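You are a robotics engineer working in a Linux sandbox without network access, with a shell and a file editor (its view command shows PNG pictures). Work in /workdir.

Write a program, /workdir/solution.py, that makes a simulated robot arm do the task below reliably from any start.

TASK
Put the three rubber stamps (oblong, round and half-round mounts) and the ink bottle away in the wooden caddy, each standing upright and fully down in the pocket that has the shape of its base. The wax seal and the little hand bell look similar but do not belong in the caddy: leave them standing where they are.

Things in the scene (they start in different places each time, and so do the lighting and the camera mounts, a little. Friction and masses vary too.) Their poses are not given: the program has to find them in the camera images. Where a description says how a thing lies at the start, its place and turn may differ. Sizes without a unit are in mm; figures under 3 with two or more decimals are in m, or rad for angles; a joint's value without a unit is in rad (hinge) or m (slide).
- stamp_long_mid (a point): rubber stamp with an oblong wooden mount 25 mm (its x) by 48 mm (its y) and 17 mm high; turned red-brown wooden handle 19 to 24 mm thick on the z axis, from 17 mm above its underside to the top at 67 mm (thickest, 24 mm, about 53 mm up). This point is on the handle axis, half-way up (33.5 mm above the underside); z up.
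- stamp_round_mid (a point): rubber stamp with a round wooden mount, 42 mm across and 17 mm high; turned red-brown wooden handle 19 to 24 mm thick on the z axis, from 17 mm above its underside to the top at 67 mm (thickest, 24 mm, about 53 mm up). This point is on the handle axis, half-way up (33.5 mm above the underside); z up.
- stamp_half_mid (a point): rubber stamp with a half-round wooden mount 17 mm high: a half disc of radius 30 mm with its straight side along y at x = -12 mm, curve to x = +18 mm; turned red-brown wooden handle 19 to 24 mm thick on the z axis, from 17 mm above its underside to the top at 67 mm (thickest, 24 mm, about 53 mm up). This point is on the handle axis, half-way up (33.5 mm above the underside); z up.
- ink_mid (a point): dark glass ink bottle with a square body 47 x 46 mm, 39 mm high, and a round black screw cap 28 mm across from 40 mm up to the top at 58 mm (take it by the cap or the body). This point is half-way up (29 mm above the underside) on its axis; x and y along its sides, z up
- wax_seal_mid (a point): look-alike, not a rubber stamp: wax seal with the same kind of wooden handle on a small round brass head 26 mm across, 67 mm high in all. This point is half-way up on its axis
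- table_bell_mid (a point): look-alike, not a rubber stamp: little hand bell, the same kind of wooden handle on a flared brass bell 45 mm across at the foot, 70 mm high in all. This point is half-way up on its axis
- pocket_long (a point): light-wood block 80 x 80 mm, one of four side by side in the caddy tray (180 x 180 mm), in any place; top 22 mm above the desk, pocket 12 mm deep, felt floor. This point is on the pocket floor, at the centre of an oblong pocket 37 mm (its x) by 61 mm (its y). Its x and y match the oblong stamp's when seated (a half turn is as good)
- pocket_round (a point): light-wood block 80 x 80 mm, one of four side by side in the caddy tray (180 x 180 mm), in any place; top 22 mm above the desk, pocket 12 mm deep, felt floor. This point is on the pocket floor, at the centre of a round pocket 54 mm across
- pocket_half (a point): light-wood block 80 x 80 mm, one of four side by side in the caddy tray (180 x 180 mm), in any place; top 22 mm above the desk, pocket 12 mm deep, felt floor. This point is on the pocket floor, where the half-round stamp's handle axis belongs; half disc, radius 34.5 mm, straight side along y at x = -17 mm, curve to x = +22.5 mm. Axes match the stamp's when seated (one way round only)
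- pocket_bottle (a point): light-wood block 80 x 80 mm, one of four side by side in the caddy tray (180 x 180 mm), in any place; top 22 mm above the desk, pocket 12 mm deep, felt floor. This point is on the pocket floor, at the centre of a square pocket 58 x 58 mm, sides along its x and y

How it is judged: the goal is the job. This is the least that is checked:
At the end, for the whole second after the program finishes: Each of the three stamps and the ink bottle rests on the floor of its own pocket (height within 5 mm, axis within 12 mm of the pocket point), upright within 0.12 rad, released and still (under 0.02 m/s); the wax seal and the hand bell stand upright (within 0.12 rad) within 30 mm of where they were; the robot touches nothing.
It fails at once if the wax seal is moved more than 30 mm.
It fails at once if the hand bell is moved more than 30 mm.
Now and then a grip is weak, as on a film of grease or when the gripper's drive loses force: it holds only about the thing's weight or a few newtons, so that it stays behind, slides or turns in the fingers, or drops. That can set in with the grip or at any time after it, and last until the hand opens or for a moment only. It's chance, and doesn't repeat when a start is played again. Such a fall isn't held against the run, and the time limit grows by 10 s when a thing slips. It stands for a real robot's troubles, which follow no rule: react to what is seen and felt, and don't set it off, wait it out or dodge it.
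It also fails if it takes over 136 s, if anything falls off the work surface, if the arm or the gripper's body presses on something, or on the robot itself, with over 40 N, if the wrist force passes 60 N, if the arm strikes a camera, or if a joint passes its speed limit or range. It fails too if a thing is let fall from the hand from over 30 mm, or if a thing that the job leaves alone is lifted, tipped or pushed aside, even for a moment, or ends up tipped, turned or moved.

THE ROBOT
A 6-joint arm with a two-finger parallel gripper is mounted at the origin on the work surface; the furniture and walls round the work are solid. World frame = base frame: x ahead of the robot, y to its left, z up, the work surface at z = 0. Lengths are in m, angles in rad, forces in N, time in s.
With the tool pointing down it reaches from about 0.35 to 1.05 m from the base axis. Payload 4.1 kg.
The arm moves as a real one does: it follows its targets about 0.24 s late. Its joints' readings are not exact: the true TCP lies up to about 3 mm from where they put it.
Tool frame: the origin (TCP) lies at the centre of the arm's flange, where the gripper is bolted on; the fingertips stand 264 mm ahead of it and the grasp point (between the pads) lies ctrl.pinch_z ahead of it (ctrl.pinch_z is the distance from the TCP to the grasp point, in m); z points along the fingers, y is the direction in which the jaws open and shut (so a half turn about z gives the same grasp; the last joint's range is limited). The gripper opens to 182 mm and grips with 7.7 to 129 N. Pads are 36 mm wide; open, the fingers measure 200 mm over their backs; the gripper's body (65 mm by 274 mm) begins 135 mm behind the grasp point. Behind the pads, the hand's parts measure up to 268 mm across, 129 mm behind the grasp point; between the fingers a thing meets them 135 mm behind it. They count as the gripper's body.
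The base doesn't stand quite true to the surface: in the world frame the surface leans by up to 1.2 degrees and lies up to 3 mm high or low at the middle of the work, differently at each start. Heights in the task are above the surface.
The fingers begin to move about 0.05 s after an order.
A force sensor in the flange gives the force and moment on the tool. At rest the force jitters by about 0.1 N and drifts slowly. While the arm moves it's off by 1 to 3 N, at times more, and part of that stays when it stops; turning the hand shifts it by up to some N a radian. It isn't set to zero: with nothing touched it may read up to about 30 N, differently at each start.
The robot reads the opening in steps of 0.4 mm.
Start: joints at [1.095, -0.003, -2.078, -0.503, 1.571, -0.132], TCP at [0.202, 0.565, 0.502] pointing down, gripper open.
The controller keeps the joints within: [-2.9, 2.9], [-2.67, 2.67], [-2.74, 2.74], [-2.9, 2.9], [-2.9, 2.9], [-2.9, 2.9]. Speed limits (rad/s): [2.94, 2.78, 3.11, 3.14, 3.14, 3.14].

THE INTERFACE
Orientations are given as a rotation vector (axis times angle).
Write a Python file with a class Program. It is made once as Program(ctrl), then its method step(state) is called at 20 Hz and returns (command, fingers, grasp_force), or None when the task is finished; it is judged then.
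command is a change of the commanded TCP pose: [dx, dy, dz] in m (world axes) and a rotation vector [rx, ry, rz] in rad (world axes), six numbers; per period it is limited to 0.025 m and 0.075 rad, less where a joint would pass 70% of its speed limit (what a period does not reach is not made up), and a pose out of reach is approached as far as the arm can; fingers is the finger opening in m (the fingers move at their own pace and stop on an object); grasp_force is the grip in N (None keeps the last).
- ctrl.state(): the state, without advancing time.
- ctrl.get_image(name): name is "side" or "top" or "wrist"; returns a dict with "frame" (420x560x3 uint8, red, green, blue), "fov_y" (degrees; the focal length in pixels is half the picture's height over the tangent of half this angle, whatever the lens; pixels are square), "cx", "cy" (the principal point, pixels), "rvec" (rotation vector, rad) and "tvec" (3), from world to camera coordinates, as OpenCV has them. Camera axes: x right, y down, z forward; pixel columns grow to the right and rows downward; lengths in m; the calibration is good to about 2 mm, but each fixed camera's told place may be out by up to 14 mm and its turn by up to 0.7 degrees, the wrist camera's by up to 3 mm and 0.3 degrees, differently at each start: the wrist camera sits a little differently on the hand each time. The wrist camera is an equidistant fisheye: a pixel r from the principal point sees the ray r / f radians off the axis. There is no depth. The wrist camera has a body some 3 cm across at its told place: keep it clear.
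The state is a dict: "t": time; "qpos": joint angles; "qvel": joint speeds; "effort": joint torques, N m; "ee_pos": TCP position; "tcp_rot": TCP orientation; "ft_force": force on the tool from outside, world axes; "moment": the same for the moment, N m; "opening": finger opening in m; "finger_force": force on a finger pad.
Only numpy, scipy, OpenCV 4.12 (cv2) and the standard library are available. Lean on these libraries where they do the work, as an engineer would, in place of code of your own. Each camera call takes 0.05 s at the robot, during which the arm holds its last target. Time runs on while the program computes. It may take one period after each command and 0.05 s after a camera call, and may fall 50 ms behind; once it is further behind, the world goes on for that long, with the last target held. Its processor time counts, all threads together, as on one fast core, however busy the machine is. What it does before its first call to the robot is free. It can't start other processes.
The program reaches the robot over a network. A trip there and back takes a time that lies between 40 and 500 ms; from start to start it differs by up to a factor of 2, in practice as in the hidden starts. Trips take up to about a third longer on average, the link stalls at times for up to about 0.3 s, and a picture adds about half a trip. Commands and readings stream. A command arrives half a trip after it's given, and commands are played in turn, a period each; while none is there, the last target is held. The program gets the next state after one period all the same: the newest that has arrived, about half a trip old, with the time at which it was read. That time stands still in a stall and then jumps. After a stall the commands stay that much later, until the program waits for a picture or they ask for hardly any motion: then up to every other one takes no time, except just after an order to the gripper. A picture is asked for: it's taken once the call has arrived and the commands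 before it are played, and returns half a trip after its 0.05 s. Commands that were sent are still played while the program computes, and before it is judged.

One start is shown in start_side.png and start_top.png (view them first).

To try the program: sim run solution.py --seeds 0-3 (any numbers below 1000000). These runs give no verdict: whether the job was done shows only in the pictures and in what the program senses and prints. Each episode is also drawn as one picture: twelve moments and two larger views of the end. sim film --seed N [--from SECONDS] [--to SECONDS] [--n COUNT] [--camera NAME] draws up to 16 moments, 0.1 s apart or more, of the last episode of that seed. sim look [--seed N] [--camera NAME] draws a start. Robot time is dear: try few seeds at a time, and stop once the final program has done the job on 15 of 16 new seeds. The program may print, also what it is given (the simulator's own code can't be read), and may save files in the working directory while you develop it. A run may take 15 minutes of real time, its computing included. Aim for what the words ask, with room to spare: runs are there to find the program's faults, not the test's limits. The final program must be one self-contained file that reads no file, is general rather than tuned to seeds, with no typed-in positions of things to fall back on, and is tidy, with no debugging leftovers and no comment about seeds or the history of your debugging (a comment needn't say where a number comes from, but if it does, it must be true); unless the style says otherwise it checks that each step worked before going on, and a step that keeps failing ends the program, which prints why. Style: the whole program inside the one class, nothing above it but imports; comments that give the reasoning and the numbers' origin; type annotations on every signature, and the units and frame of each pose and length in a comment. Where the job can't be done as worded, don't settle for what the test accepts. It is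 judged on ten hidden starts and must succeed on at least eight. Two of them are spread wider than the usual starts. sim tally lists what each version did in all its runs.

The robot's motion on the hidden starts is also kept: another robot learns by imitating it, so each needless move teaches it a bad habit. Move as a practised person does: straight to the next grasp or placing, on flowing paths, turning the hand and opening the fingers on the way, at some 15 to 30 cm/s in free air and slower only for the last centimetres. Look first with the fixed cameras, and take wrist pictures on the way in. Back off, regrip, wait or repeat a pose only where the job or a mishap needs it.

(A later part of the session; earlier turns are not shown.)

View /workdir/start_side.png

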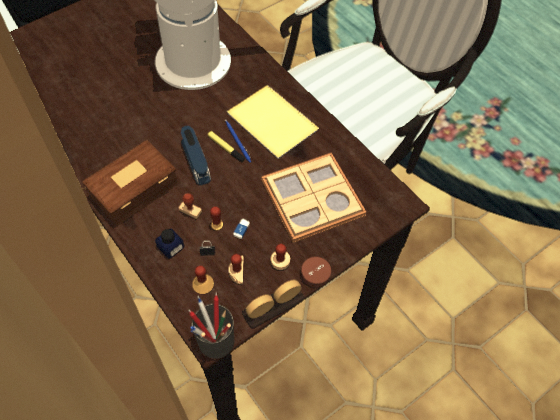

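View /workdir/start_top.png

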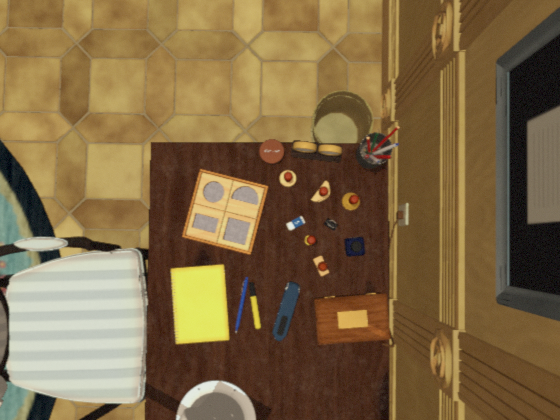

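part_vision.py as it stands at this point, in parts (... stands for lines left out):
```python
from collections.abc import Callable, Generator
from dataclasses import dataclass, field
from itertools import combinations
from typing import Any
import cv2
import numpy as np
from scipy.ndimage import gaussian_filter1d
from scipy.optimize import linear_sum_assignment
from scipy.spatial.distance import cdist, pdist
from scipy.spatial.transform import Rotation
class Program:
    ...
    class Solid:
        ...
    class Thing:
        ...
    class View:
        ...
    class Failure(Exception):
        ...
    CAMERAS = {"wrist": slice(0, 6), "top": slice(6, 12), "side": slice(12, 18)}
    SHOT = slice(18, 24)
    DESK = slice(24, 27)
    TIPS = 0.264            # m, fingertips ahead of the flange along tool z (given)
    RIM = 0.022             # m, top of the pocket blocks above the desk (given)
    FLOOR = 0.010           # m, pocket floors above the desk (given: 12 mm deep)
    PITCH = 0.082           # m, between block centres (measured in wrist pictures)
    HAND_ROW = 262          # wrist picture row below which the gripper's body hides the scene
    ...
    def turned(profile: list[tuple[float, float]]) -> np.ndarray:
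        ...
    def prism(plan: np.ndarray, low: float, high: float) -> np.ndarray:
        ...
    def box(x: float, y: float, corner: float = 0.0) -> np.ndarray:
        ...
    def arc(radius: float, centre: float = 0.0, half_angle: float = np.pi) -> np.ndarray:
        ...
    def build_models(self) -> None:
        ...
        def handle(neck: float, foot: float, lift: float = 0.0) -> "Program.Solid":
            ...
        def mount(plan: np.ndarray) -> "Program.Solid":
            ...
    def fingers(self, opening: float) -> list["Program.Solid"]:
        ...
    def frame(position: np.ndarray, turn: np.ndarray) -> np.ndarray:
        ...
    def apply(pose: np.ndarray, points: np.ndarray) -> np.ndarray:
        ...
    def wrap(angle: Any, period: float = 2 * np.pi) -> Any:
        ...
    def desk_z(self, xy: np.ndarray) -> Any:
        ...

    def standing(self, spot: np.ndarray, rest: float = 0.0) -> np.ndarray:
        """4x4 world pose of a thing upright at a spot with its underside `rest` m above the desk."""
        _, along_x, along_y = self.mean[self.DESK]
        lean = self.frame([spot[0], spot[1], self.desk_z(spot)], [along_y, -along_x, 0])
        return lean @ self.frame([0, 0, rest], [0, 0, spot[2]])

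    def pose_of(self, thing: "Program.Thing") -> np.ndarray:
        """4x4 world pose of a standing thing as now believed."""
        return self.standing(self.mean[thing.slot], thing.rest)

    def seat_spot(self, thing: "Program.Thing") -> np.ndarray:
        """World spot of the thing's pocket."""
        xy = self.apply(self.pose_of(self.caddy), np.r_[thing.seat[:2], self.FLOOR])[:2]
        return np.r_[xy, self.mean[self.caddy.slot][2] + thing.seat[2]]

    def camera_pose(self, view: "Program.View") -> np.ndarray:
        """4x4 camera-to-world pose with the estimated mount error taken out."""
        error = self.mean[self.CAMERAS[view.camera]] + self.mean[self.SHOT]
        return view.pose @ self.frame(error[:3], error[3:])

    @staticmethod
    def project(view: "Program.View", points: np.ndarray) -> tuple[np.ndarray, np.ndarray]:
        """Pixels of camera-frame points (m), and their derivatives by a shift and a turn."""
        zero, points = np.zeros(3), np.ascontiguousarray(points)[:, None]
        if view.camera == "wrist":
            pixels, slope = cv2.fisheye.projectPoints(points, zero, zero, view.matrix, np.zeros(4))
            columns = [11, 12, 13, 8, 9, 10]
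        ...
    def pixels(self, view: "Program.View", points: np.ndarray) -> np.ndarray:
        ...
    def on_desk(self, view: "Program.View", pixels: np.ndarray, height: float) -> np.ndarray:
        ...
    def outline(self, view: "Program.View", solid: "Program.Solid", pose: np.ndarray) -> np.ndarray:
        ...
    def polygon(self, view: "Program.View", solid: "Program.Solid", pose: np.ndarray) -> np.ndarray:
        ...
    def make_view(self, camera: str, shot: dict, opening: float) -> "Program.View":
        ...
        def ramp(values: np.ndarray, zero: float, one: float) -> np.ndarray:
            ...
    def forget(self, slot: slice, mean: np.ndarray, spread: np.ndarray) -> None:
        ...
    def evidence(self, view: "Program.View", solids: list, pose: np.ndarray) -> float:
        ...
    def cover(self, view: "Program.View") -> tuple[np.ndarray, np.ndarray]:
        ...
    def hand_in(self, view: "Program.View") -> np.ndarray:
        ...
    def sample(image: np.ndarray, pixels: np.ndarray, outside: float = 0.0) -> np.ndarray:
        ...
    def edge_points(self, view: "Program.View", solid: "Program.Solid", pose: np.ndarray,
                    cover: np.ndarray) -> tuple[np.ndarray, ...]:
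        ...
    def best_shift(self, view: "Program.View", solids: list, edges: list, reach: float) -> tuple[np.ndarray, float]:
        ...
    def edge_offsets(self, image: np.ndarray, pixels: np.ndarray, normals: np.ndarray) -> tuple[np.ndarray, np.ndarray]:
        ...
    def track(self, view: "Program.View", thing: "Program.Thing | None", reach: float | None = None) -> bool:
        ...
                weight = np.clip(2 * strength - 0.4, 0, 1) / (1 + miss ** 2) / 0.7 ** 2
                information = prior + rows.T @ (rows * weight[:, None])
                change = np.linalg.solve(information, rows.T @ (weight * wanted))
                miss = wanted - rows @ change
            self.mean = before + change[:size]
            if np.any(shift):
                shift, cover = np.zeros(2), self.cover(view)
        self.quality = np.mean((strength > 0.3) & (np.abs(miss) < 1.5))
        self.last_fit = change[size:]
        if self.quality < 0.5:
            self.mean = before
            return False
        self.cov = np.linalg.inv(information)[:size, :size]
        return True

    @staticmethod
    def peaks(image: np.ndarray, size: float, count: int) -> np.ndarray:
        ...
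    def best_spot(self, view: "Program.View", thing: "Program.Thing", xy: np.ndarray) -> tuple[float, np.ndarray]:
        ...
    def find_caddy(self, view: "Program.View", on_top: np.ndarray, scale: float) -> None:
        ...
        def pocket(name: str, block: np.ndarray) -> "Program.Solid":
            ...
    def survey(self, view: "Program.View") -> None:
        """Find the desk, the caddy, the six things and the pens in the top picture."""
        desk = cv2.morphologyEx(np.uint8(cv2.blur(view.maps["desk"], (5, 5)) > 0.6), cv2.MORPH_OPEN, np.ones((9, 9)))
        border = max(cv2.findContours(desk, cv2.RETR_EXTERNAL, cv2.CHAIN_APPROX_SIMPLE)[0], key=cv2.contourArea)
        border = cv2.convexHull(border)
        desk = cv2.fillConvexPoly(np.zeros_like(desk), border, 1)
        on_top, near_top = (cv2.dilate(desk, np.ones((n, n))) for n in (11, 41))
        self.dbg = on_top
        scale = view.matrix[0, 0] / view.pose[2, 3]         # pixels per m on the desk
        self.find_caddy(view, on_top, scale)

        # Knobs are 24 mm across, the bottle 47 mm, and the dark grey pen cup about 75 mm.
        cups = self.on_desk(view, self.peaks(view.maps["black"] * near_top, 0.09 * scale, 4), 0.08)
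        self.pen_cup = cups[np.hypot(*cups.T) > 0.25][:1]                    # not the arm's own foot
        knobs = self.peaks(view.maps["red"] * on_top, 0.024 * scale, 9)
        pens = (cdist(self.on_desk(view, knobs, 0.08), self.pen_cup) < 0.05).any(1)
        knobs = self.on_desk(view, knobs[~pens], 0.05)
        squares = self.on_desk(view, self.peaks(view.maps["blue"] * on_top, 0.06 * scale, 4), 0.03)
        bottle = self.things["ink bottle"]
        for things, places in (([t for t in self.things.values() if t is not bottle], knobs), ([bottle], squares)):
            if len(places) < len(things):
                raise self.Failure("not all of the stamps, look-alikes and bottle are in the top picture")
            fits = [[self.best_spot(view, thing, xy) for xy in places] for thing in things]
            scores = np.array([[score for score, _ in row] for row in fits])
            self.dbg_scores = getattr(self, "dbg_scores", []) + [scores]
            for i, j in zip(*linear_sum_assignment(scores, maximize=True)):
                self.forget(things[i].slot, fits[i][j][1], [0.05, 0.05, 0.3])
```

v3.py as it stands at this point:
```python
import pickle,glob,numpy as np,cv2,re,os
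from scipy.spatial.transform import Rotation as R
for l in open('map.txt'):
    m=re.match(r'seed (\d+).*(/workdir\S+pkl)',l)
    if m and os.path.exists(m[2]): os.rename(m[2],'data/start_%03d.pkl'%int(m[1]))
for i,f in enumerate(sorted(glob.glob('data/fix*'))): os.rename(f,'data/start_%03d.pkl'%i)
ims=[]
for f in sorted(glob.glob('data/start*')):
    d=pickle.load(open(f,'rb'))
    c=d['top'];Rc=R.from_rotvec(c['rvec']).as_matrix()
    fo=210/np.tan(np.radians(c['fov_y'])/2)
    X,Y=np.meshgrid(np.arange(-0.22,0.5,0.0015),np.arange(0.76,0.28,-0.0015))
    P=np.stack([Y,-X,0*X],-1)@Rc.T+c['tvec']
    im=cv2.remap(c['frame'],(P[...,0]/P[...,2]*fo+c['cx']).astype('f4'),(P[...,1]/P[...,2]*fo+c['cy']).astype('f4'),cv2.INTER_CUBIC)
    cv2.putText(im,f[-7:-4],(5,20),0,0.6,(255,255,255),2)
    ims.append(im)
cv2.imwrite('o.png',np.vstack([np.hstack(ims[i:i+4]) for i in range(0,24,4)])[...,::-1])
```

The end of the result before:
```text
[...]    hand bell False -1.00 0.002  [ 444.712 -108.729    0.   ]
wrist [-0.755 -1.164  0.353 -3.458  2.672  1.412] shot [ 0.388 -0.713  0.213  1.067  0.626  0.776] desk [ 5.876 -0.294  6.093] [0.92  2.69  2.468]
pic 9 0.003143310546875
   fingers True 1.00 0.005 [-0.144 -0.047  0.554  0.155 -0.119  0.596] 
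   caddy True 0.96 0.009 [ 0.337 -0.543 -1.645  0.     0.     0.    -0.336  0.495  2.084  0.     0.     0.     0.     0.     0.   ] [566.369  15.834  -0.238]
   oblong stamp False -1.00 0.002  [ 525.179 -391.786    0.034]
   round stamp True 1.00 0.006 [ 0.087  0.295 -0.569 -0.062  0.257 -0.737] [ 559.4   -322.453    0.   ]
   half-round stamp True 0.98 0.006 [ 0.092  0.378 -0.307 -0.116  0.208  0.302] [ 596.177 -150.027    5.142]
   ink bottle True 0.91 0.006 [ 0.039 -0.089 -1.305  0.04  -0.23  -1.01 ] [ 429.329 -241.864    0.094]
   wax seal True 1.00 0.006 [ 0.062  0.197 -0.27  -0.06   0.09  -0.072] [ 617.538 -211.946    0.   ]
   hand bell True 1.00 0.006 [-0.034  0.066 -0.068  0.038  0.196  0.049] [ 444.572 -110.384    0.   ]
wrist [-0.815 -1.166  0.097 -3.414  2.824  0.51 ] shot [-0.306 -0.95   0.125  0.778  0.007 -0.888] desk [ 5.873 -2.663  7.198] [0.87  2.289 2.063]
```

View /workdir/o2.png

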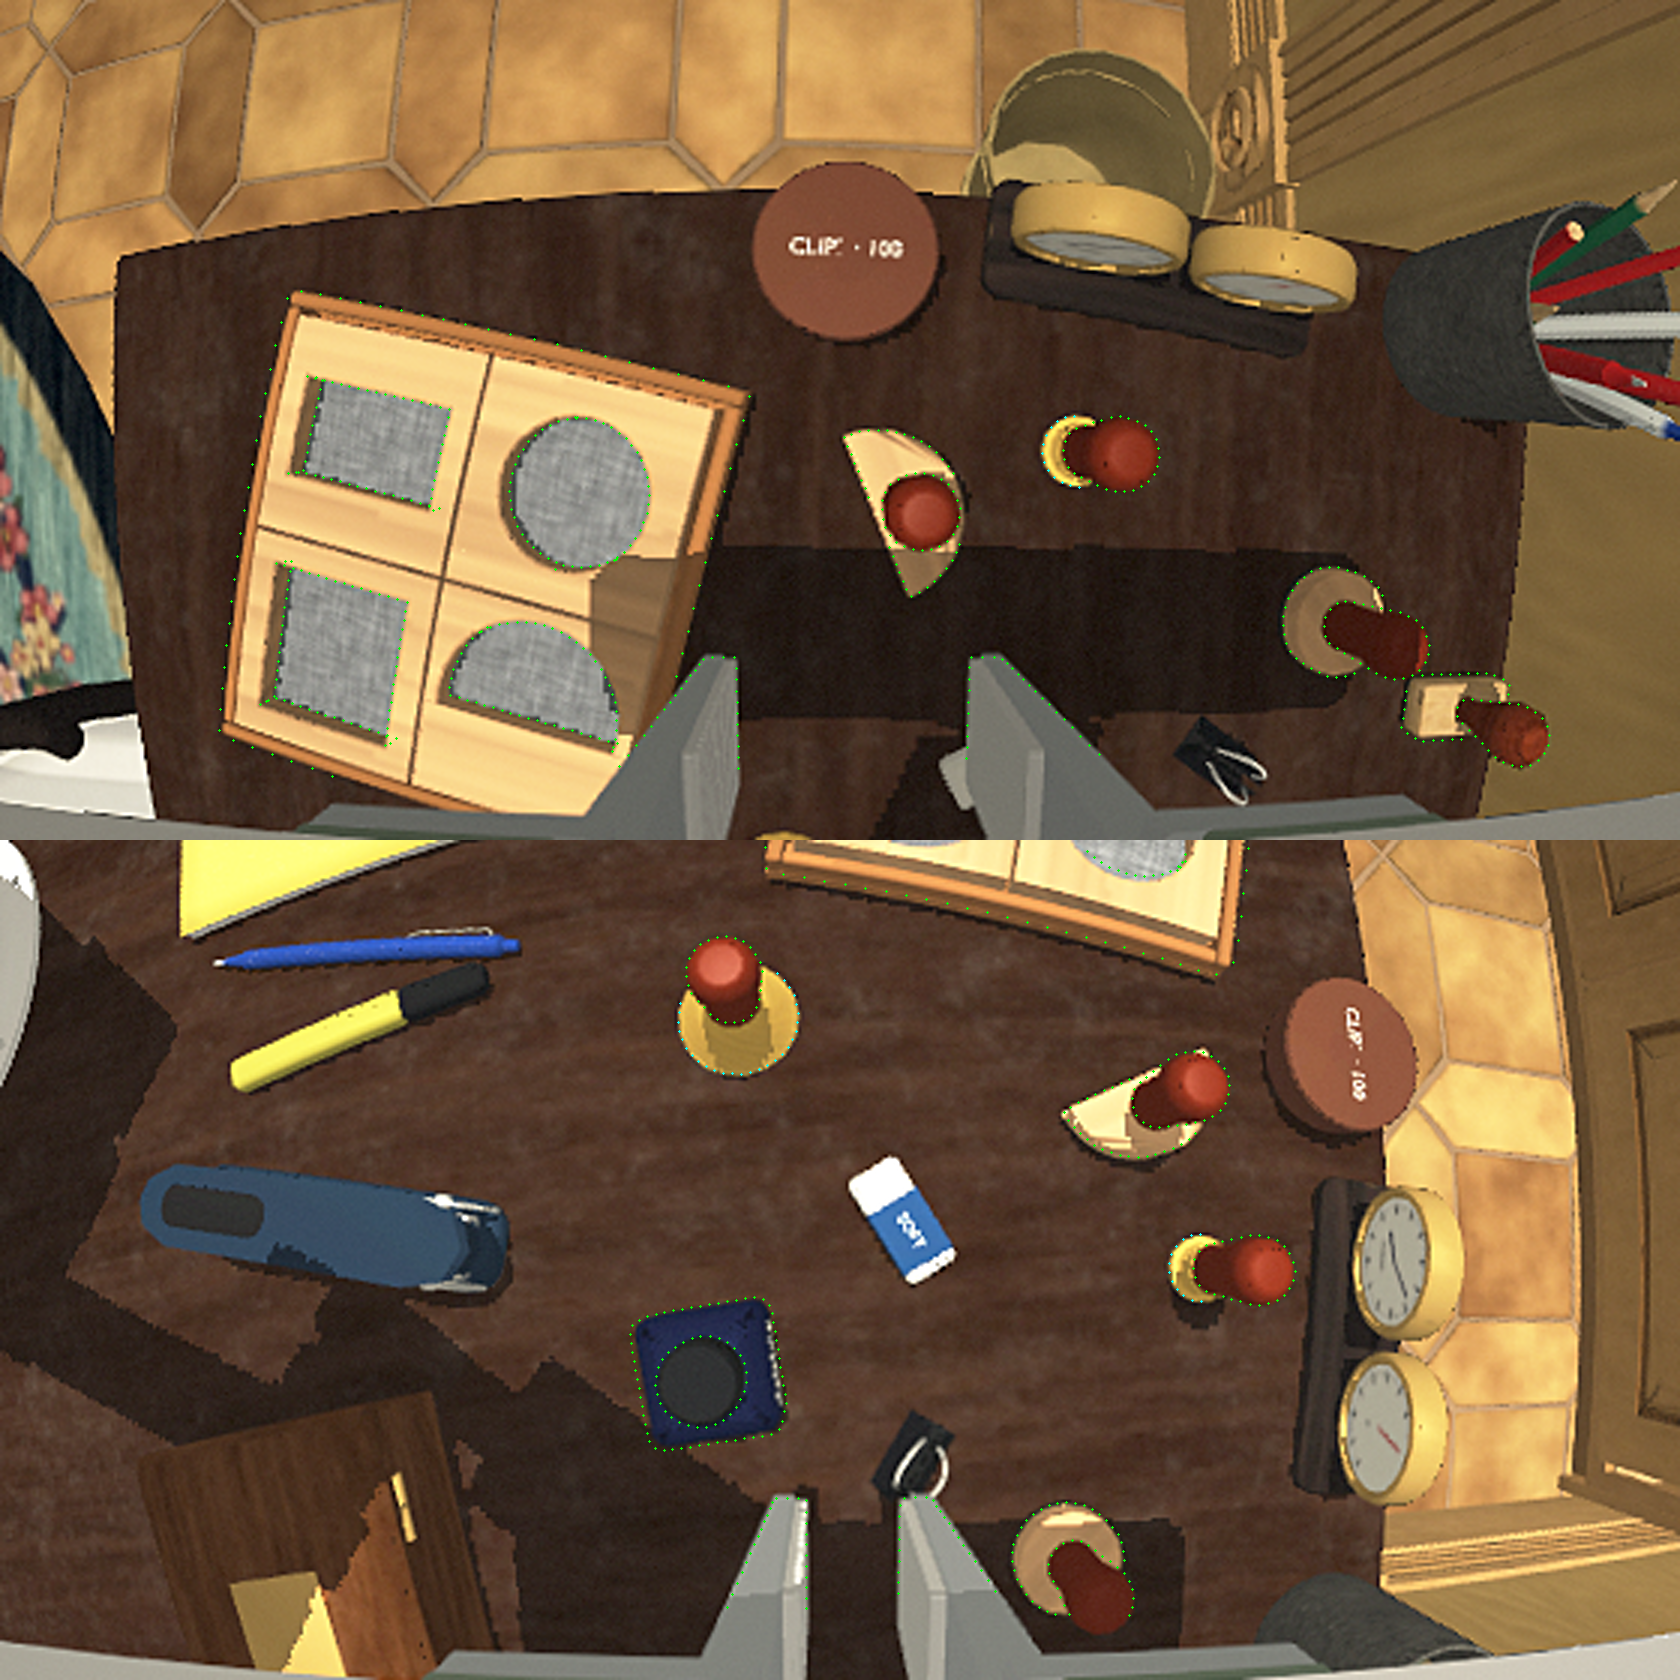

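```bash
cd /workdir; cat > part_motion.py <<'E'

    # ---------------------------------------------------------------- planning

    class Mishap(Exception):
        """Something went wrong with a thing, and it has to be found and taken again."""

        def __init__(self, thing: "Program.Thing", reason: str) -> None:
            super().__init__(f"{thing.name} {reason}")
            self.thing = thing

    Script = Generator[None, None, Any]     # a routine that yields once per control period

    PERIOD = 0.05           # s, control period (given)
    OPEN = 0.052            # m, opening that leaves 12 mm or more beside a knob or the cap
    GRIP = 18.0             # N; a thing pushed hard slides in the pads well below the wrist's limit
    SPEED = 0.28            # m/s in free air
    ACCELERATION = 0.7      # m/s2, along and across the path
    TURN_RATE = 1.3         # rad/s, under the 1.5 that a command may ask for
    CLEAR = 0.092           # m above the desk: 15 mm over a stamp standing in its pocket
    WALL_Y = -0.50          # m, world y that the hand keeps left of; the wall triangulates to -0.55

    def hand_frame(self, hand: np.ndarray) -> np.ndarray:
        """4x4 world pose of the fingertip frame (tool axes) for a hand pose."""
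        return self.frame(hand[:3], Rotation.from_euler("ZXY", [hand[3], np.pi, hand[4]]).as_rotvec())

    def felt_frame(self) -> np.ndarray:
        """4x4 world pose of the fingertip frame as the joints last reported it."""
        return self.frame(self.state["ee_pos"], self.state["tcp_rot"]) @ self.frame([0, 0, self.TIPS], np.zeros(3))

    def crowding(self, thing: "Program.Thing", xy: np.ndarray, yaws: np.ndarray) -> np.ndarray:
        """Cost, in rad of turning that it is worth, of having the open hand at x, y with each yaw."""
        jaws = np.c_[np.sin(yaws), -np.cos(yaws)]
        ahead = np.c_[np.cos(yaws), np.sin(yaws)]

        def gap(points: np.ndarray, half_jaws: float, half_ahead: float) -> np.ndarray:
            beyond = np.abs(np.stack([jaws, ahead]) @ (points - xy).T) - np.reshape([half_jaws, half_ahead], (2, 1, 1))
            return np.min(np.linalg.norm(np.maximum(beyond, 0), axis=0) + np.minimum(beyond.max(0), 0), axis=1, initial=1.0)

        # Open fingers fill 72 by 36 mm, and the body, as high as the pens, 274 by 65 mm.
        others = [self.apply(self.pose_of(t), solid.points) for t in self.things.values()
                  if t is not thing for solid in t.solids]
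        others = np.vstack(others)
        others = others[others[:, 2] > self.desk_z(xy) + 0.02, :2]
        fingers = np.minimum(gap(others, 0.036, 0.018), gap(self.clutter_xy(), 0.036, 0.018) + 0.004)
        pens = gap(self.pen_cup, 0.137, 0.033)
        wall = xy[1] - 0.137 * np.abs(jaws[:, 1]) - 0.033 * np.abs(ahead[:, 1]) - self.WALL_Y
        # The last joint stands at the arm's heading, less about 0.13 rad, less the yaw.
        joint = 2.7 - np.abs(np.arctan2(xy[1], xy[0]) - 0.13 - yaws)
        return (300 * np.maximum(0.016 - fingers, 0) + 60 * np.maximum(0.085 - pens, 0)
                + 200 * np.maximum(-wall, 0) + 100 * np.maximum(-joint, 0))

    def clutter_xy(self) -> np.ndarray:
        """World x, y (m) of whatever else the top picture showed on the desk."""
        self.forget(self.SHOT, np.zeros(6), np.full(6, 1e-3))
        return self.on_desk(self.overview, self.clutter, 0.02)

    def choose_yaws(self, thing: "Program.Thing") -> tuple[float, float]:
        """Hand yaws (rad) for taking and for placing: little turning, and room for the hand."""
        spot, seat = self.mean[thing.slot], self.seat_spot(thing)
        yaws = self.hand[3] + np.arange(-90, 91) * np.pi / 45
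        if thing.period:
            turns = self.wrap(seat[2] - spot[2], thing.period) + thing.period * np.arange(-2, 3)
        else:
            turns = np.arange(-6, 7) * np.pi / 12
        taking = self.crowding(thing, spot[:2], yaws) + 0.7 * np.abs(yaws - self.hand[3])
        placing = self.crowding(thing, seat[:2], (yaws[:, None] + turns).ravel()).reshape(-1, len(turns))
        i, j = np.unravel_index(np.argmin(taking[:, None] + placing + np.abs(turns)), placing.shape)
        return yaws[i], yaws[i] + turns[j]

    def route(self, goal: np.ndarray, height: float, bend: float = 0.0) -> np.ndarray:
        """Hand poses, one per period, from here to the goal: up, across at world z `height`, down.

        The corners are rounded and the turn is made on the way. `bend` (m) bows the path to its left.
        """
        start, u = self.hand, np.linspace(0, 1, 40)
        span = goal[:2] - start[:2]
        length = np.linalg.norm(span)
        high = np.maximum(height, [start[2], goal[2]])      # z over the start and over the goal
        # Parabolic corners 50 mm high and 70 mm long have the hand nearly at full height before
        # it has gone the 20 mm to the closest neighbour.
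        rise, run = np.minimum(high - [start[2], goal[2]], 0.05), min(0.07 / max(length, 1e-6), 0.5)
        across = np.r_[0 * u, run * u ** 2, run + (1 - 2 * run) * u, 1 - run * (1 - u) ** 2, 1 + 0 * u]
        below = np.r_[np.interp(u, [0, 1], [high[0] - start[2], rise[0]]), rise[0] * (1 - u) ** 2, 0 * u,
                      rise[1] * u ** 2, np.interp(u, [0, 1], [rise[1], high[1] - goal[2]])]
        bow = bend * np.sin(np.pi * across)[:, None] * [-span[1], span[0]] / max(length, 1e-6)
        level = high[0] + (high[1] - high[0]) * self.ease(across)
        path = np.c_[start[:2] + across[:, None] * span + bow, level - below]
        distance = np.r_[0, np.cumsum(np.linalg.norm(np.diff(path, axis=0), axis=1) + 1e-7)]
        share = np.clip((distance - distance[40]) / (distance[160] - distance[40]), 0, 1)
        share = 0.5 * share + 0.5 * self.ease(share)
        return self.timed(np.c_[path, start[3:] + share[:, None] * (goal[3:] - start[3:])])

    @staticmethod
    def ease(share: Any) -> Any:
        """Smooth step from 0 to 1."""
        share = np.clip(share, 0, 1)
        return share * share * (3 - 2 * share)

    def timed(self, path: np.ndarray, speed: float = SPEED, arrival: float = 0.035) -> np.ndarray:
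        """Resample a path of hand poses to one per period, slowing to `arrival` m/s at its end."""
        # Turns count as lengths such that the top speed along the path is also the top turn rate.
        weights = np.r_[1, 1, 1, [self.SPEED / self.TURN_RATE] * 2]
        distance = np.r_[0, np.cumsum(np.linalg.norm(np.diff(path, axis=0) * weights, axis=1) + 1e-7)]
        s = np.linspace(0, distance[-1], 200)
        path = np.stack([np.interp(s, distance, axis) for axis in path.T], 1)
        smooth = gaussian_filter1d(np.gradient(path[:, :3], s, axis=0), 2, axis=0, mode="nearest")
        curvature = np.linalg.norm(np.gradient(smooth, s, axis=0), axis=1) + 1e-6
        limit = np.minimum(speed, np.sqrt(self.ACCELERATION / curvature))
        limit = np.minimum(limit, arrival + 4 * (s[-1] - s))
        limit[0] = 0.01
        gain = 2 * self.ACCELERATION * s
        squared = np.minimum(np.minimum.accumulate(limit ** 2 - gain) + gain,
                             np.minimum.accumulate((limit ** 2 + gain)[::-1])[::-1] - gain)
        pace = np.sqrt(np.maximum(squared, 1e-4))
        clock = np.r_[0, np.cumsum(2 * np.diff(s) / (pace[1:] + pace[:-1]))]
        ticks = np.linspace(0, clock[-1], int(np.ceil(clock[-1] / self.PERIOD)) + 1)[1:]
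        return np.stack([np.interp(ticks, clock, axis) for axis in path.T], 1)

    def line(self, goal: np.ndarray, speed: float = SPEED) -> np.ndarray:
        """Hand poses, one per period, straight from here to the goal."""
        return self.timed(np.array([self.hand, goal]), speed)

    @staticmethod
    def step_with(plan: np.ndarray, left: float) -> int:
        """Index of the first pose of a plan that has less than `left` m of path after it."""
        run = np.r_[0, np.cumsum(np.linalg.norm(np.diff(plan[:, :3], axis=0), axis=1))]
        return int(np.argmax(run[-1] - run < left))

    # ------------------------------------------------------------------ acting

    def __init__(self, ctrl: Any) -> None:
        self.ctrl = ctrl
        self.build_models()
        self.state = ctrl.state()
        tips = self.felt_frame()
        self.sent = self.frame(self.state["ee_pos"], self.state["tcp_rot"])     # last flange target
        self.hand = np.r_[tips[:3, 3], np.arctan2(tips[1, 0], tips[0, 0]), 0]   # its hand pose
        self.opening = self.OPEN
        self.load = None                    # the thing in the hand
        self.unchecked = None               # the thing just let go, until it is seen in its pocket
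        self.script = self.work()

    def step(self, state: dict) -> tuple[np.ndarray, float, float] | None:
        """One control period: run the script to its next pose and send the change."""
        self.state = state
        try:
            next(self.script)
        except StopIteration:
            return None
        except self.Failure as failure:
            print(f"Stopped: {failure}.")
            return None
        flange = self.hand_frame(self.hand) @ self.frame([0, 0, -self.TIPS], np.zeros(3))
        turn = Rotation.from_matrix(flange[:3, :3] @ self.sent[:3, :3].T).as_rotvec()
        command, self.sent = np.r_[flange[:3, 3] - self.sent[:3, 3], turn], flange
        return command, self.opening, self.GRIP

    def picture(self, camera: str = "wrist") -> "Program.View":
        """Take a picture."""
        return self.make_view(camera, self.ctrl.get_image(camera), self.state["opening"])

    def follow(self, plan: np.ndarray, aim: Callable[[], np.ndarray] | None = None,
               looks: dict[int, Callable[[], None]] | None = None, feel: float = 0.0) -> Script:
        """Play a plan, running `looks` at their indices and bending its end to what `aim` then gives.

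        Over the last `feel` m it stops on contact. Returns the fingertips' height (m) over the
        goal at contact, or None once they have arrived freely.
        """
        looks = dict(looks or {})
        offset, blend = np.zeros(5), (np.zeros(5), np.zeros(5), 0, 1)
        forces = []
        for i in range(len(plan) + 14):             # the extra periods cover the arm's lag
            if i in looks:
                looks[i]()
                if aim is not None:
                    blend = (offset, aim() - plan[-1], i, int(np.clip((len(plan) - i) * 0.6, 4, 16)))
            offset = blend[0] + (blend[1] - blend[0]) * self.ease((i + 1 - blend[2]) / blend[3])
            goal = plan[-1] + blend[1]
            error = self.felt_frame()[:3, 3] - goal[:3]
            if self.load is not None and self.state["opening"] < self.width - 0.004:
                yield from self.brake(plan[i:] + offset)
                raise self.Mishap(self.load, "slipped out of the fingers")
            # The sensor's zero wanders as the arm moves, so contact is a rise over its recent past.
            forces.append(self.state["ft_force"][2])
            if np.linalg.norm(error) < feel and len(forces) > 8 and forces[-1] - np.median(forces[-9:-2]) > 6:
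                self.hand = np.r_[self.hand[:2], self.felt_frame()[2, 3], self.hand[3:]]
                yield
                return error[2]
            if i >= len(plan) and np.linalg.norm(error) < 0.002:
                break
            self.hand = plan[min(i, len(plan) - 1)] + offset
            yield
        return None

    def brake(self, plan: np.ndarray) -> Script:
        """Come smoothly to rest along what is left of a plan."""
        if len(plan):
            for at in np.cumsum([0.8, 0.6, 0.4, 0.2]) - 1:
                self.hand = np.array([np.interp(at, np.arange(-1, len(plan)), axis)
                                      for axis in np.vstack([self.hand, plan]).T])
                yield

    def grip_height(self, thing: "Program.Thing") -> float:
        """Fingertips over the thing's underside (m): well down a handle, 5 mm over the bottle's shoulder."""
        return 0.044 if thing.name == "ink bottle" else 0.030

    def leaving(self, plan: np.ndarray) -> dict[int, Callable[[], None]]:
        """The look that checks the last placing, once the plan has lifted the fingers off it."""
        def check() -> None:
            thing, self.unchecked = self.unchecked, None
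            view = self.picture()
            self.track(view, self.caddy)
            if not (self.track(view, thing, 0.006) and self.is_seated(thing)):
                raise self.Mishap(thing, "is not down in its pocket")
            self.todo.remove(thing)

        if self.unchecked is None:
            return {}
        return {min(int(np.argmax(plan[:, 2] > self.hand[2] + 0.04)) + 2, len(plan) - 1): check}

    def is_seated(self, thing: "Program.Thing") -> bool:
        """Whether the thing, as believed, stands in its pocket."""
        error = self.mean[thing.slot] - self.seat_spot(thing)
        return bool(thing.rest == self.FLOOR and np.hypot(*error[:2]) < 0.009
                    and (not thing.period or abs(self.wrap(error[2], thing.period)) < 0.35))

    def pick(self, thing: "Program.Thing", yaw: float) -> Script:
        """Go to a standing thing and grip its handle or cap with the hand at `yaw`."""
        def aim() -> np.ndarray:
            return np.r_[self.apply(self.pose_of(thing), np.array([0, 0, self.grip_height(thing)])), yaw, 0]

        def look_about() -> None:
            view = self.picture()
            for other in [self.caddy, None, *self.things.values()]:
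                self.track(view, other)

        def look_close() -> None:
            view = self.picture()
            self.track(view, None)
            if not self.track(view, thing):
                raise self.Mishap(thing, "is not seen where it should stand")

        first = np.linalg.norm(self.hand[:2] - self.desk_origin) > 0.45 and self.unchecked is None
        plan = self.route(aim(), self.desk_z(aim()) + self.CLEAR + 0.005, 0.07 * first)
        looks = self.leaving(plan) | {self.step_with(plan, 0.04): look_close}
        if first:
            # The top camera may be 3 cm out: put that right while passing over the caddy.
            over = np.argmin(np.linalg.norm(plan[:, :2] - self.desk_origin, axis=1)) + 3
            looks[min(int(over), self.step_with(plan, 0.13))] = look_about
        self.opening = self.OPEN
        if (yield from self.follow(plan, aim, looks, feel=0.05)) is not None:
            raise self.Mishap(thing, "was met too soon by the fingers")
        yield from self.close(thing)
        self.gripped_at = self.felt_frame()
        thing.held = np.linalg.inv(self.gripped_at) @ self.pose_of(thing)

    def close(self, thing: "Program.Thing") -> Script:
        """Shut the fingers and check that they stop at the thing's width."""
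        self.opening, before = 0.0, 1.0
        for _ in range(30):
            yield
            if self.state["opening"] < self.OPEN - 0.004 and abs(self.state["opening"] - before) < 0.0005:
                break
            before = self.state["opening"]
        self.width = self.state["opening"]
        if abs(self.width - (0.028 if thing.name == "ink bottle" else 0.024)) > 0.005:
            raise self.Mishap(thing, "is not between the fingers")
        self.load = thing

    def release(self) -> Script:
        """Open the fingers and wait until they are off the thing."""
        self.opening = self.OPEN
        if self.load is not None:
            self.load.held = self.load = None
        for _ in range(30):
            yield
            if self.state["opening"] > 0.034:
                break

    def place(self, thing: "Program.Thing", yaw: float) -> Script:
        """Carry the gripped thing to its pocket, with the hand at about `yaw`, and let it go there."""
        def aim() -> np.ndarray:
            seat = self.seat_spot(thing)
            own = (self.hand_frame(np.r_[0, 0, 0, yaw, 0]) @ thing.held)[:2, 0]
            turn = self.wrap(seat[2] - np.arctan2(own[1], own[0]), thing.period) if thing.period else 0.0
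            under = (self.hand_frame(np.r_[0, 0, 0, yaw + turn, 0]) @ thing.held)[:3, 3]
            return np.r_[self.standing(seat, self.FLOOR)[:3, 3] - under, yaw + turn, 0]

        def look() -> None:
            view = self.picture()
            if not self.track(view, self.caddy, 0.006):
                raise self.Mishap(thing, "has no pocket in sight")
            thing.held = np.linalg.inv(self.gripped_at) @ self.pose_of(thing)
            cover = self.cover(view)
            edges = [self.edge_points(view, s, self.hand_in(view) @ thing.held, cover) for s in thing.solids[:1]]
            print("held", self.best_shift(view, thing.solids[:1], edges, 12), len(edges[0][0]))

        plan = self.route(aim(), self.desk_z(aim()) + self.CLEAR + self.grip_height(thing))
        met = yield from self.follow(plan, aim, {self.step_with(plan, 0.05): look}, feel=0.04)
        print("met", met)
        if met is not None and met > 0.005:
            raise self.Mishap(thing, "does not go down into its pocket")
        yield from self.release()
        self.forget(thing.slot, self.seat_spot(thing), [0.003, 0.003, 0.1])
        thing.rest, self.unchecked = self.FLOOR, thing

    def work(self) -> Script:
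        """The whole job."""
        self.tips_in_camera = np.linalg.inv(self.picture().pose) @ self.felt_frame()
        self.survey(self.picture("top"))
        self.todo = [t for t in self.things.values() if t.seat is not None]
        while self.todo:
            try:
                waiting = [t for t in self.todo if t is not self.unchecked]
                if waiting:
                    # Nearest the caddy first: fewer things then stand under the later carries.
                    thing = min(waiting, key=lambda t: np.linalg.norm(self.mean[t.slot][:2] - self.desk_origin))
                    taking, placing = self.choose_yaws(thing)
                    yield from self.pick(thing, taking)
                    yield from self.place(thing, placing)
                else:
                    plan = self.line(self.hand + [0, 0, 0.075, 0, 0])
                    yield from self.follow(plan, looks=self.leaving(plan))
            except self.Mishap as mishap:
                print(f"{self.state['t']:.1f} s: the {mishap}.")
                for _ in range(10):
                    yield
                for c in ("wrist", "top", "side"):
                    self.picture(c)
                return
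        print("All four things are in their pockets.")
E
python3 - <<'E'
s=open('part_vision.py').read()
def rep(a,b):
    global s
    assert s.count(a)==1,(s.count(a),a)
    s=s.replace(a,b)
rep('''        self.dbg = on_top
''','')
rep('''            self.dbg_scores = getattr(self, "dbg_scores", []) + [scores]
''','')
rep('''        cups = self.on_desk(view, self.peaks(view.maps["black"] * near_top, 0.09 * scale, 4), 0.08)
        self.pen_cup = cups[np.hypot(*cups.T) > 0.25][:1]                    # not the arm's own foot
''','''        black, red = (cv2.GaussianBlur(view.maps[c] * near_top, (0, 0), 0.022 * scale) for c in ("black", "red"))
        self.pen_cup = self.on_desk(view, cv2.minMaxLoc(black * np.minimum(red, black / 4))[3], 0.08)
''')
s+='''        for thing in [self.caddy, *self.things.values()]:
            if not self.track(view, thing, 0.008):
                raise self.Failure(f"the {thing.name} is not recognised in the top picture")

        # Whatever else is not desk-coloured is clutter that the fingers should keep away from.
        known = np.uint8(self.cover(view) > -1)
        cv2.fillPoly(known, [self.polygon(view, self.caddy.solids[0],
                                          np.linalg.inv(self.camera_pose(view)) @ self.pose_of(self.caddy))], 1)
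        other = (1 - np.uint8(view.maps["desk"])) * desk * (1 - cv2.dilate(known, np.ones((7, 7))))
        other = cv2.morphologyEx(other, cv2.MORPH_OPEN, np.ones((3, 3)))
        self.clutter = np.vstack(cv2.findContours(other, cv2.RETR_LIST, cv2.CHAIN_APPROX_NONE)[0])[::2, 0]
        self.overview = view
'''
rep('''        self.quality = np.mean((strength > 0.3) & (np.abs(miss) < 1.5))
''','''        good = np.split((strength > 0.3) & (np.abs(miss) < 1.5), np.cumsum([len(edge[0]) for edge in edges]))
        self.quality = [round(float(part.mean()), 2) for part in good if len(part) > 8]
''')
rep('''if self.quality < 0.5:''','''if np.concatenate(good).mean() < 0.6 or (thing is not self.caddy and min(self.quality, default=0) < 0.4):''')
open('part_vision.py','w').write(s)
E
cat > tail_dev.py <<'E'


import pickle as _pk, time as _time, os as _os
_Base = Program
class _Ctrl:
    def __init__(s, c, p): s.c = c; s.p = p; s.pinch_z = c.pinch_z
    def state(s): return s.c.state()
    def get_image(s, n):
        d = s.c.get_image(n); s.p._pics.append((n, len(s.p._log), d)); return d
class Program(_Base):
    def __init__(self, ctrl):
        self._log = []; self._pics = []; self._notes = []
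        super().__init__(_Ctrl(ctrl, self))
    def track(self, view, thing, reach=None):
        self.quality = None
        ok = super().track(view, thing, reach)
        self._notes.append((len(self._pics) - 1, thing.name if thing else 'fingers', ok, self.quality, self.mean.copy()))
        return ok
    def step(self, state):
        t0 = _time.process_time()
        try: r = super().step(state)
        except Exception:
            import traceback; print(traceback.format_exc()); r = None
        self._log.append((state, self.hand.copy(), self.opening, _time.process_time() - t0))
        if r is None:
            fn = '/workdir/data/run_%d_%d.pkl' % (_time.time() * 1000, _os.getpid())
            _pk.dump((self._log, self._pics, self._notes), open(fn, 'wb')); print('LOG', fn)
        return r
E
cat > go.sh <<'E'
#!/bin/bash
# usage: go.sh seeds  -- runs the logging build
cd /workdir
if [ -f part_vision.py ]; then cat part_vision.py part_motion.py > solution.py; fi
cat solution.py ${2:-/dev/null} tail_dev.py > dev.py
sim run dev.py --seeds $1 > last.txt
python3 - <<'P'
import re,os
seed=None
for l in open('last.txt'):
    m=re.match(r'seed (\d+):',l)
    if m: seed=int(m[1])
    m=re.search(r'LOG (\S+)',l)
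    if m: os.rename(m[1],'data/ep_%d.pkl'%seed)
    elif 'printed:' not in l: print(l,end='')
P
E
chmod +x go.sh; cat part_vision.py part_motion.py > solution.py
cat > t_top2.py <<'E'
import pickle,glob,numpy as np,time
np.set_printoptions(precision=3,suppress=True,linewidth=200)
from solution import Program
for f in sorted(glob.glob('data/start*')):
    d=pickle.load(open(f,'rb'))
    class C:
        def state(s): return d['state']
    p=Program(C());p.survey(p.make_view('top',d['top'],.1));o=[]
    for t in p.things.values():
        if t.seat is not None:
            t0=time.time();a,b=p.choose_yaws(t);dt=time.time()-t0
            o.append('%5.2f>%5.2f (%.1f %.1f)'%(a,b,p.crowding(t,p.mean[t.slot][:2],np.array([a]))[0],p.crowding(t,p.seat_spot(t)[:2],np.array([b]))[0]))
    print(f[-7:-4],p.pen_cup,len(p.clutter),'%.3f'%dt,*o)
pl=p.route(np.r_[p.mean[t.slot][:2],.03,0,0],.095,.07);print(len(pl));print(np.c_[pl[1:],np.linalg.norm(np.diff(pl[:,:3],axis=0),axis=1)*20][::3])
E
export OMP_NUM_THREADS=1 OPENBLAS_NUM_THREADS=1; python3 t_top2.py
```

```text
000 [[ 0.671 -0.359]] 720 0.014  1.02> 0.74 (0.7 0.0) -0.17>-0.17 (0.4 0.0)  1.23> 2.13 (0.0 0.0)  1.23> 0.91 (0.0 0.0)
001 [[ 0.656 -0.34 ]] 701 0.017  1.23> 0.50 (0.0 0.0)  1.23> 1.23 (0.0 0.0)  1.23>-0.49 (0.0 0.0)  0.53> 0.88 (0.0 0.0)
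002 [[ 0.676 -0.358]] 687 0.017  1.30> 1.46 (0.0 0.0)  1.23> 1.23 (0.0 0.0)  0.53> 2.51 (0.0 0.0) -0.24>-0.68 (2.6 0.0)
003 [[ 0.671 -0.369]] 746 0.016  1.16>-0.38 (0.3 0.0)  1.23> 1.23 (0.0 0.0)  1.30>-0.37 (0.0 0.0)  1.23> 1.08 (0.0 0.0)
004 [[ 0.656 -0.353]] 697 0.015  0.74> 2.08 (0.0 0.0)  1.23> 1.23 (0.0 0.0)  1.23>-0.18 (0.0 0.0)  1.23> 0.75 (0.0 0.0)
005 [[ 0.662 -0.362]] 683 0.015  1.23> 2.67 (0.0 0.0)  0.88> 0.88 (2.3 0.0)  0.88> 2.57 (0.0 0.0)  1.02> 1.27 (0.0 0.0)
006 [[ 0.678 -0.367]] 748 0.015  1.44> 1.87 (0.0 0.0)  2.06> 2.06 (2.3 0.0)  0.88> 1.19 (0.0 0.0)  1.23> 1.90 (0.0 0.0)
007 [[ 0.673 -0.361]] 720 0.018  0.67> 0.59 (0.0 0.0)  1.44> 1.44 (0.0 0.0)  0.53> 2.68 (0.0 0.0)  2.06> 2.47 (0.2 0.0)
008 [[ 0.667 -0.368]] 671 0.014  0.81>-0.69 (0.0 0.0)  1.23> 1.23 (0.0 0.0)  1.23> 0.55 (0.0 0.0)  1.44> 1.14 (0.0 0.0)
009 [[ 0.685 -0.354]] 691 0.015  1.23> 0.26 (0.0 0.0)  0.67> 0.67 (1.8 0.0) -0.03> 2.56 (0.0 0.0)  1.23> 1.34 (0.0 0.0)
010 [[ 0.668 -0.352]] 749 0.016  1.30> 1.81 (0.0 0.0)  0.81> 0.81 (0.0 0.0)  1.23>-2.03 (0.0 0.0)  1.16> 0.56 (0.0 0.0)
011 [[ 0.655 -0.356]] 696 0.014  1.23>-0.09 (0.0 0.0)  1.23> 1.23 (0.0 0.0)  0.67> 0.27 (2.4 0.0)  1.23> 0.47 (0.0 0.0)
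012 [[ 0.671 -0.349]] 706 0.013 -0.31>-0.32 (1.7 0.0)  1.23> 1.23 (0.0 0.0)  0.88> 2.55 (0.0 0.0)  1.23> 1.35 (0.0 0.0)
013 [[ 0.687 -0.354]] 786 0.014  2.13> 0.84 (0.0 0.0)  1.23> 1.23 (0.0 0.0)  0.74>-1.68 (0.0 0.0)  1.23> 1.16 (0.0 0.0)
014 [[ 0.666 -0.344]] 675 0.013  1.23> 2.55 (0.0 0.0)  1.23> 1.23 (0.0 0.0)  1.51>-0.98 (0.0 0.0)  0.74> 0.05 (0.0 0.0)
015 [[ 0.667 -0.36 ]] 635 0.013  1.72>-0.16 (0.0 0.0)  1.23> 1.23 (0.0 0.0)  0.67>-2.47 (0.0 0.0)  1.23> 1.30 (0.0 0.0)
016 [[ 0.666 -0.372]] 701 0.015  1.23> 0.46 (0.0 0.0)  1.58> 1.58 (0.0 0.0) -0.17> 1.01 (2.4 0.0)  0.88> 0.31 (0.0 0.0)
017 [[ 0.651 -0.353]] 978 0.016  1.02> 0.64 (0.0 0.0)  1.79> 1.79 (0.0 0.0)  1.23> 2.15 (0.0 0.0)  1.23> 0.73 (0.0 0.0)
018 [[ 0.664 -0.348]] 682 0.013  1.23> 0.61 (0.0 0.0)  0.74> 0.74 (0.0 0.0)  2.06> 1.37 (3.8 0.0)  1.58> 2.08 (0.0 0.0)
019 [[ 0.68  -0.343]] 745 0.014 -0.17>-0.79 (2.9 0.0)  1.23> 1.23 (0.0 0.0)  1.16> 2.26 (0.0 0.0)  1.23> 1.52 (0.0 0.0)
020 [[ 0.673 -0.371]] 869 0.017  1.23>-0.18 (0.0 0.0)  1.99> 1.99 (0.0 0.0)  0.95> 2.60 (0.0 0.0)  1.23> 1.38 (0.0 0.0)
021 [[ 0.688 -0.354]] 814 0.016  1.23> 1.48 (0.0 0.0)  1.23> 1.23 (0.0 0.0)  1.23>-2.25 (0.0 0.0)  1.16> 1.68 (0.0 0.0)
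022 [[ 0.662 -0.364]] 668 0.013  1.58> 2.05 (0.0 0.0)  0.60> 0.60 (3.6 0.0)  1.23> 2.66 (0.0 0.0)  1.23> 0.88 (0.0 0.0)
023 [[ 0.658 -0.367]] 716 0.014  1.23> 2.37 (0.0 0.0)  1.23> 1.23 (0.0 0.0)  1.23>-1.71 (0.0 0.0)  0.04>-0.38 (1.9 0.0)
72
[[ 0.204  0.561  0.237  1.224  0.     0.045]
 [ 0.214  0.545  0.237  1.207  0.     0.161]
 [ 0.232  0.516  0.235  1.173  0.     0.259]
 [ 0.253  0.481  0.231  1.125  0.     0.267]
 [ 0.273  0.447  0.225  1.071  0.     0.265]
 [ 0.291  0.413  0.218  1.01   0.     0.262]
 [ 0.308  0.379  0.21   0.946  0.     0.26 ]
 [ 0.324  0.345  0.2    0.878  0.     0.258]
 [ 0.338  0.31   0.19   0.807  0.     0.257]
 [ 0.351  0.276  0.18   0.734  0.     0.256]
 [ 0.362  0.24   0.169  0.66   0.     0.255]
 [ 0.371  0.205  0.158  0.586  0.     0.255]
 [ 0.378  0.169  0.148  0.511  0.     0.256]
 [ 0.384  0.132  0.137  0.438  0.     0.256]
 [ 0.388  0.095  0.128  0.367  0.     0.258]
 [ 0.391  0.057  0.119  0.298  0.     0.259]
 [ 0.393  0.019  0.111  0.232  0.     0.261]
 [ 0.393 -0.02   0.104  0.171  0.     0.263]
 [ 0.393 -0.059  0.099  0.115  0.     0.266]
 [ 0.392 -0.098  0.093  0.066  0.     0.265]
 [ 0.391 -0.126  0.078  0.032  0.     0.185]
 [ 0.391 -0.137  0.056  0.009  0.     0.151]
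 [ 0.391 -0.138  0.041  0.     0.     0.085]
 [ 0.391 -0.138  0.032  0.     0.     0.043]]
```

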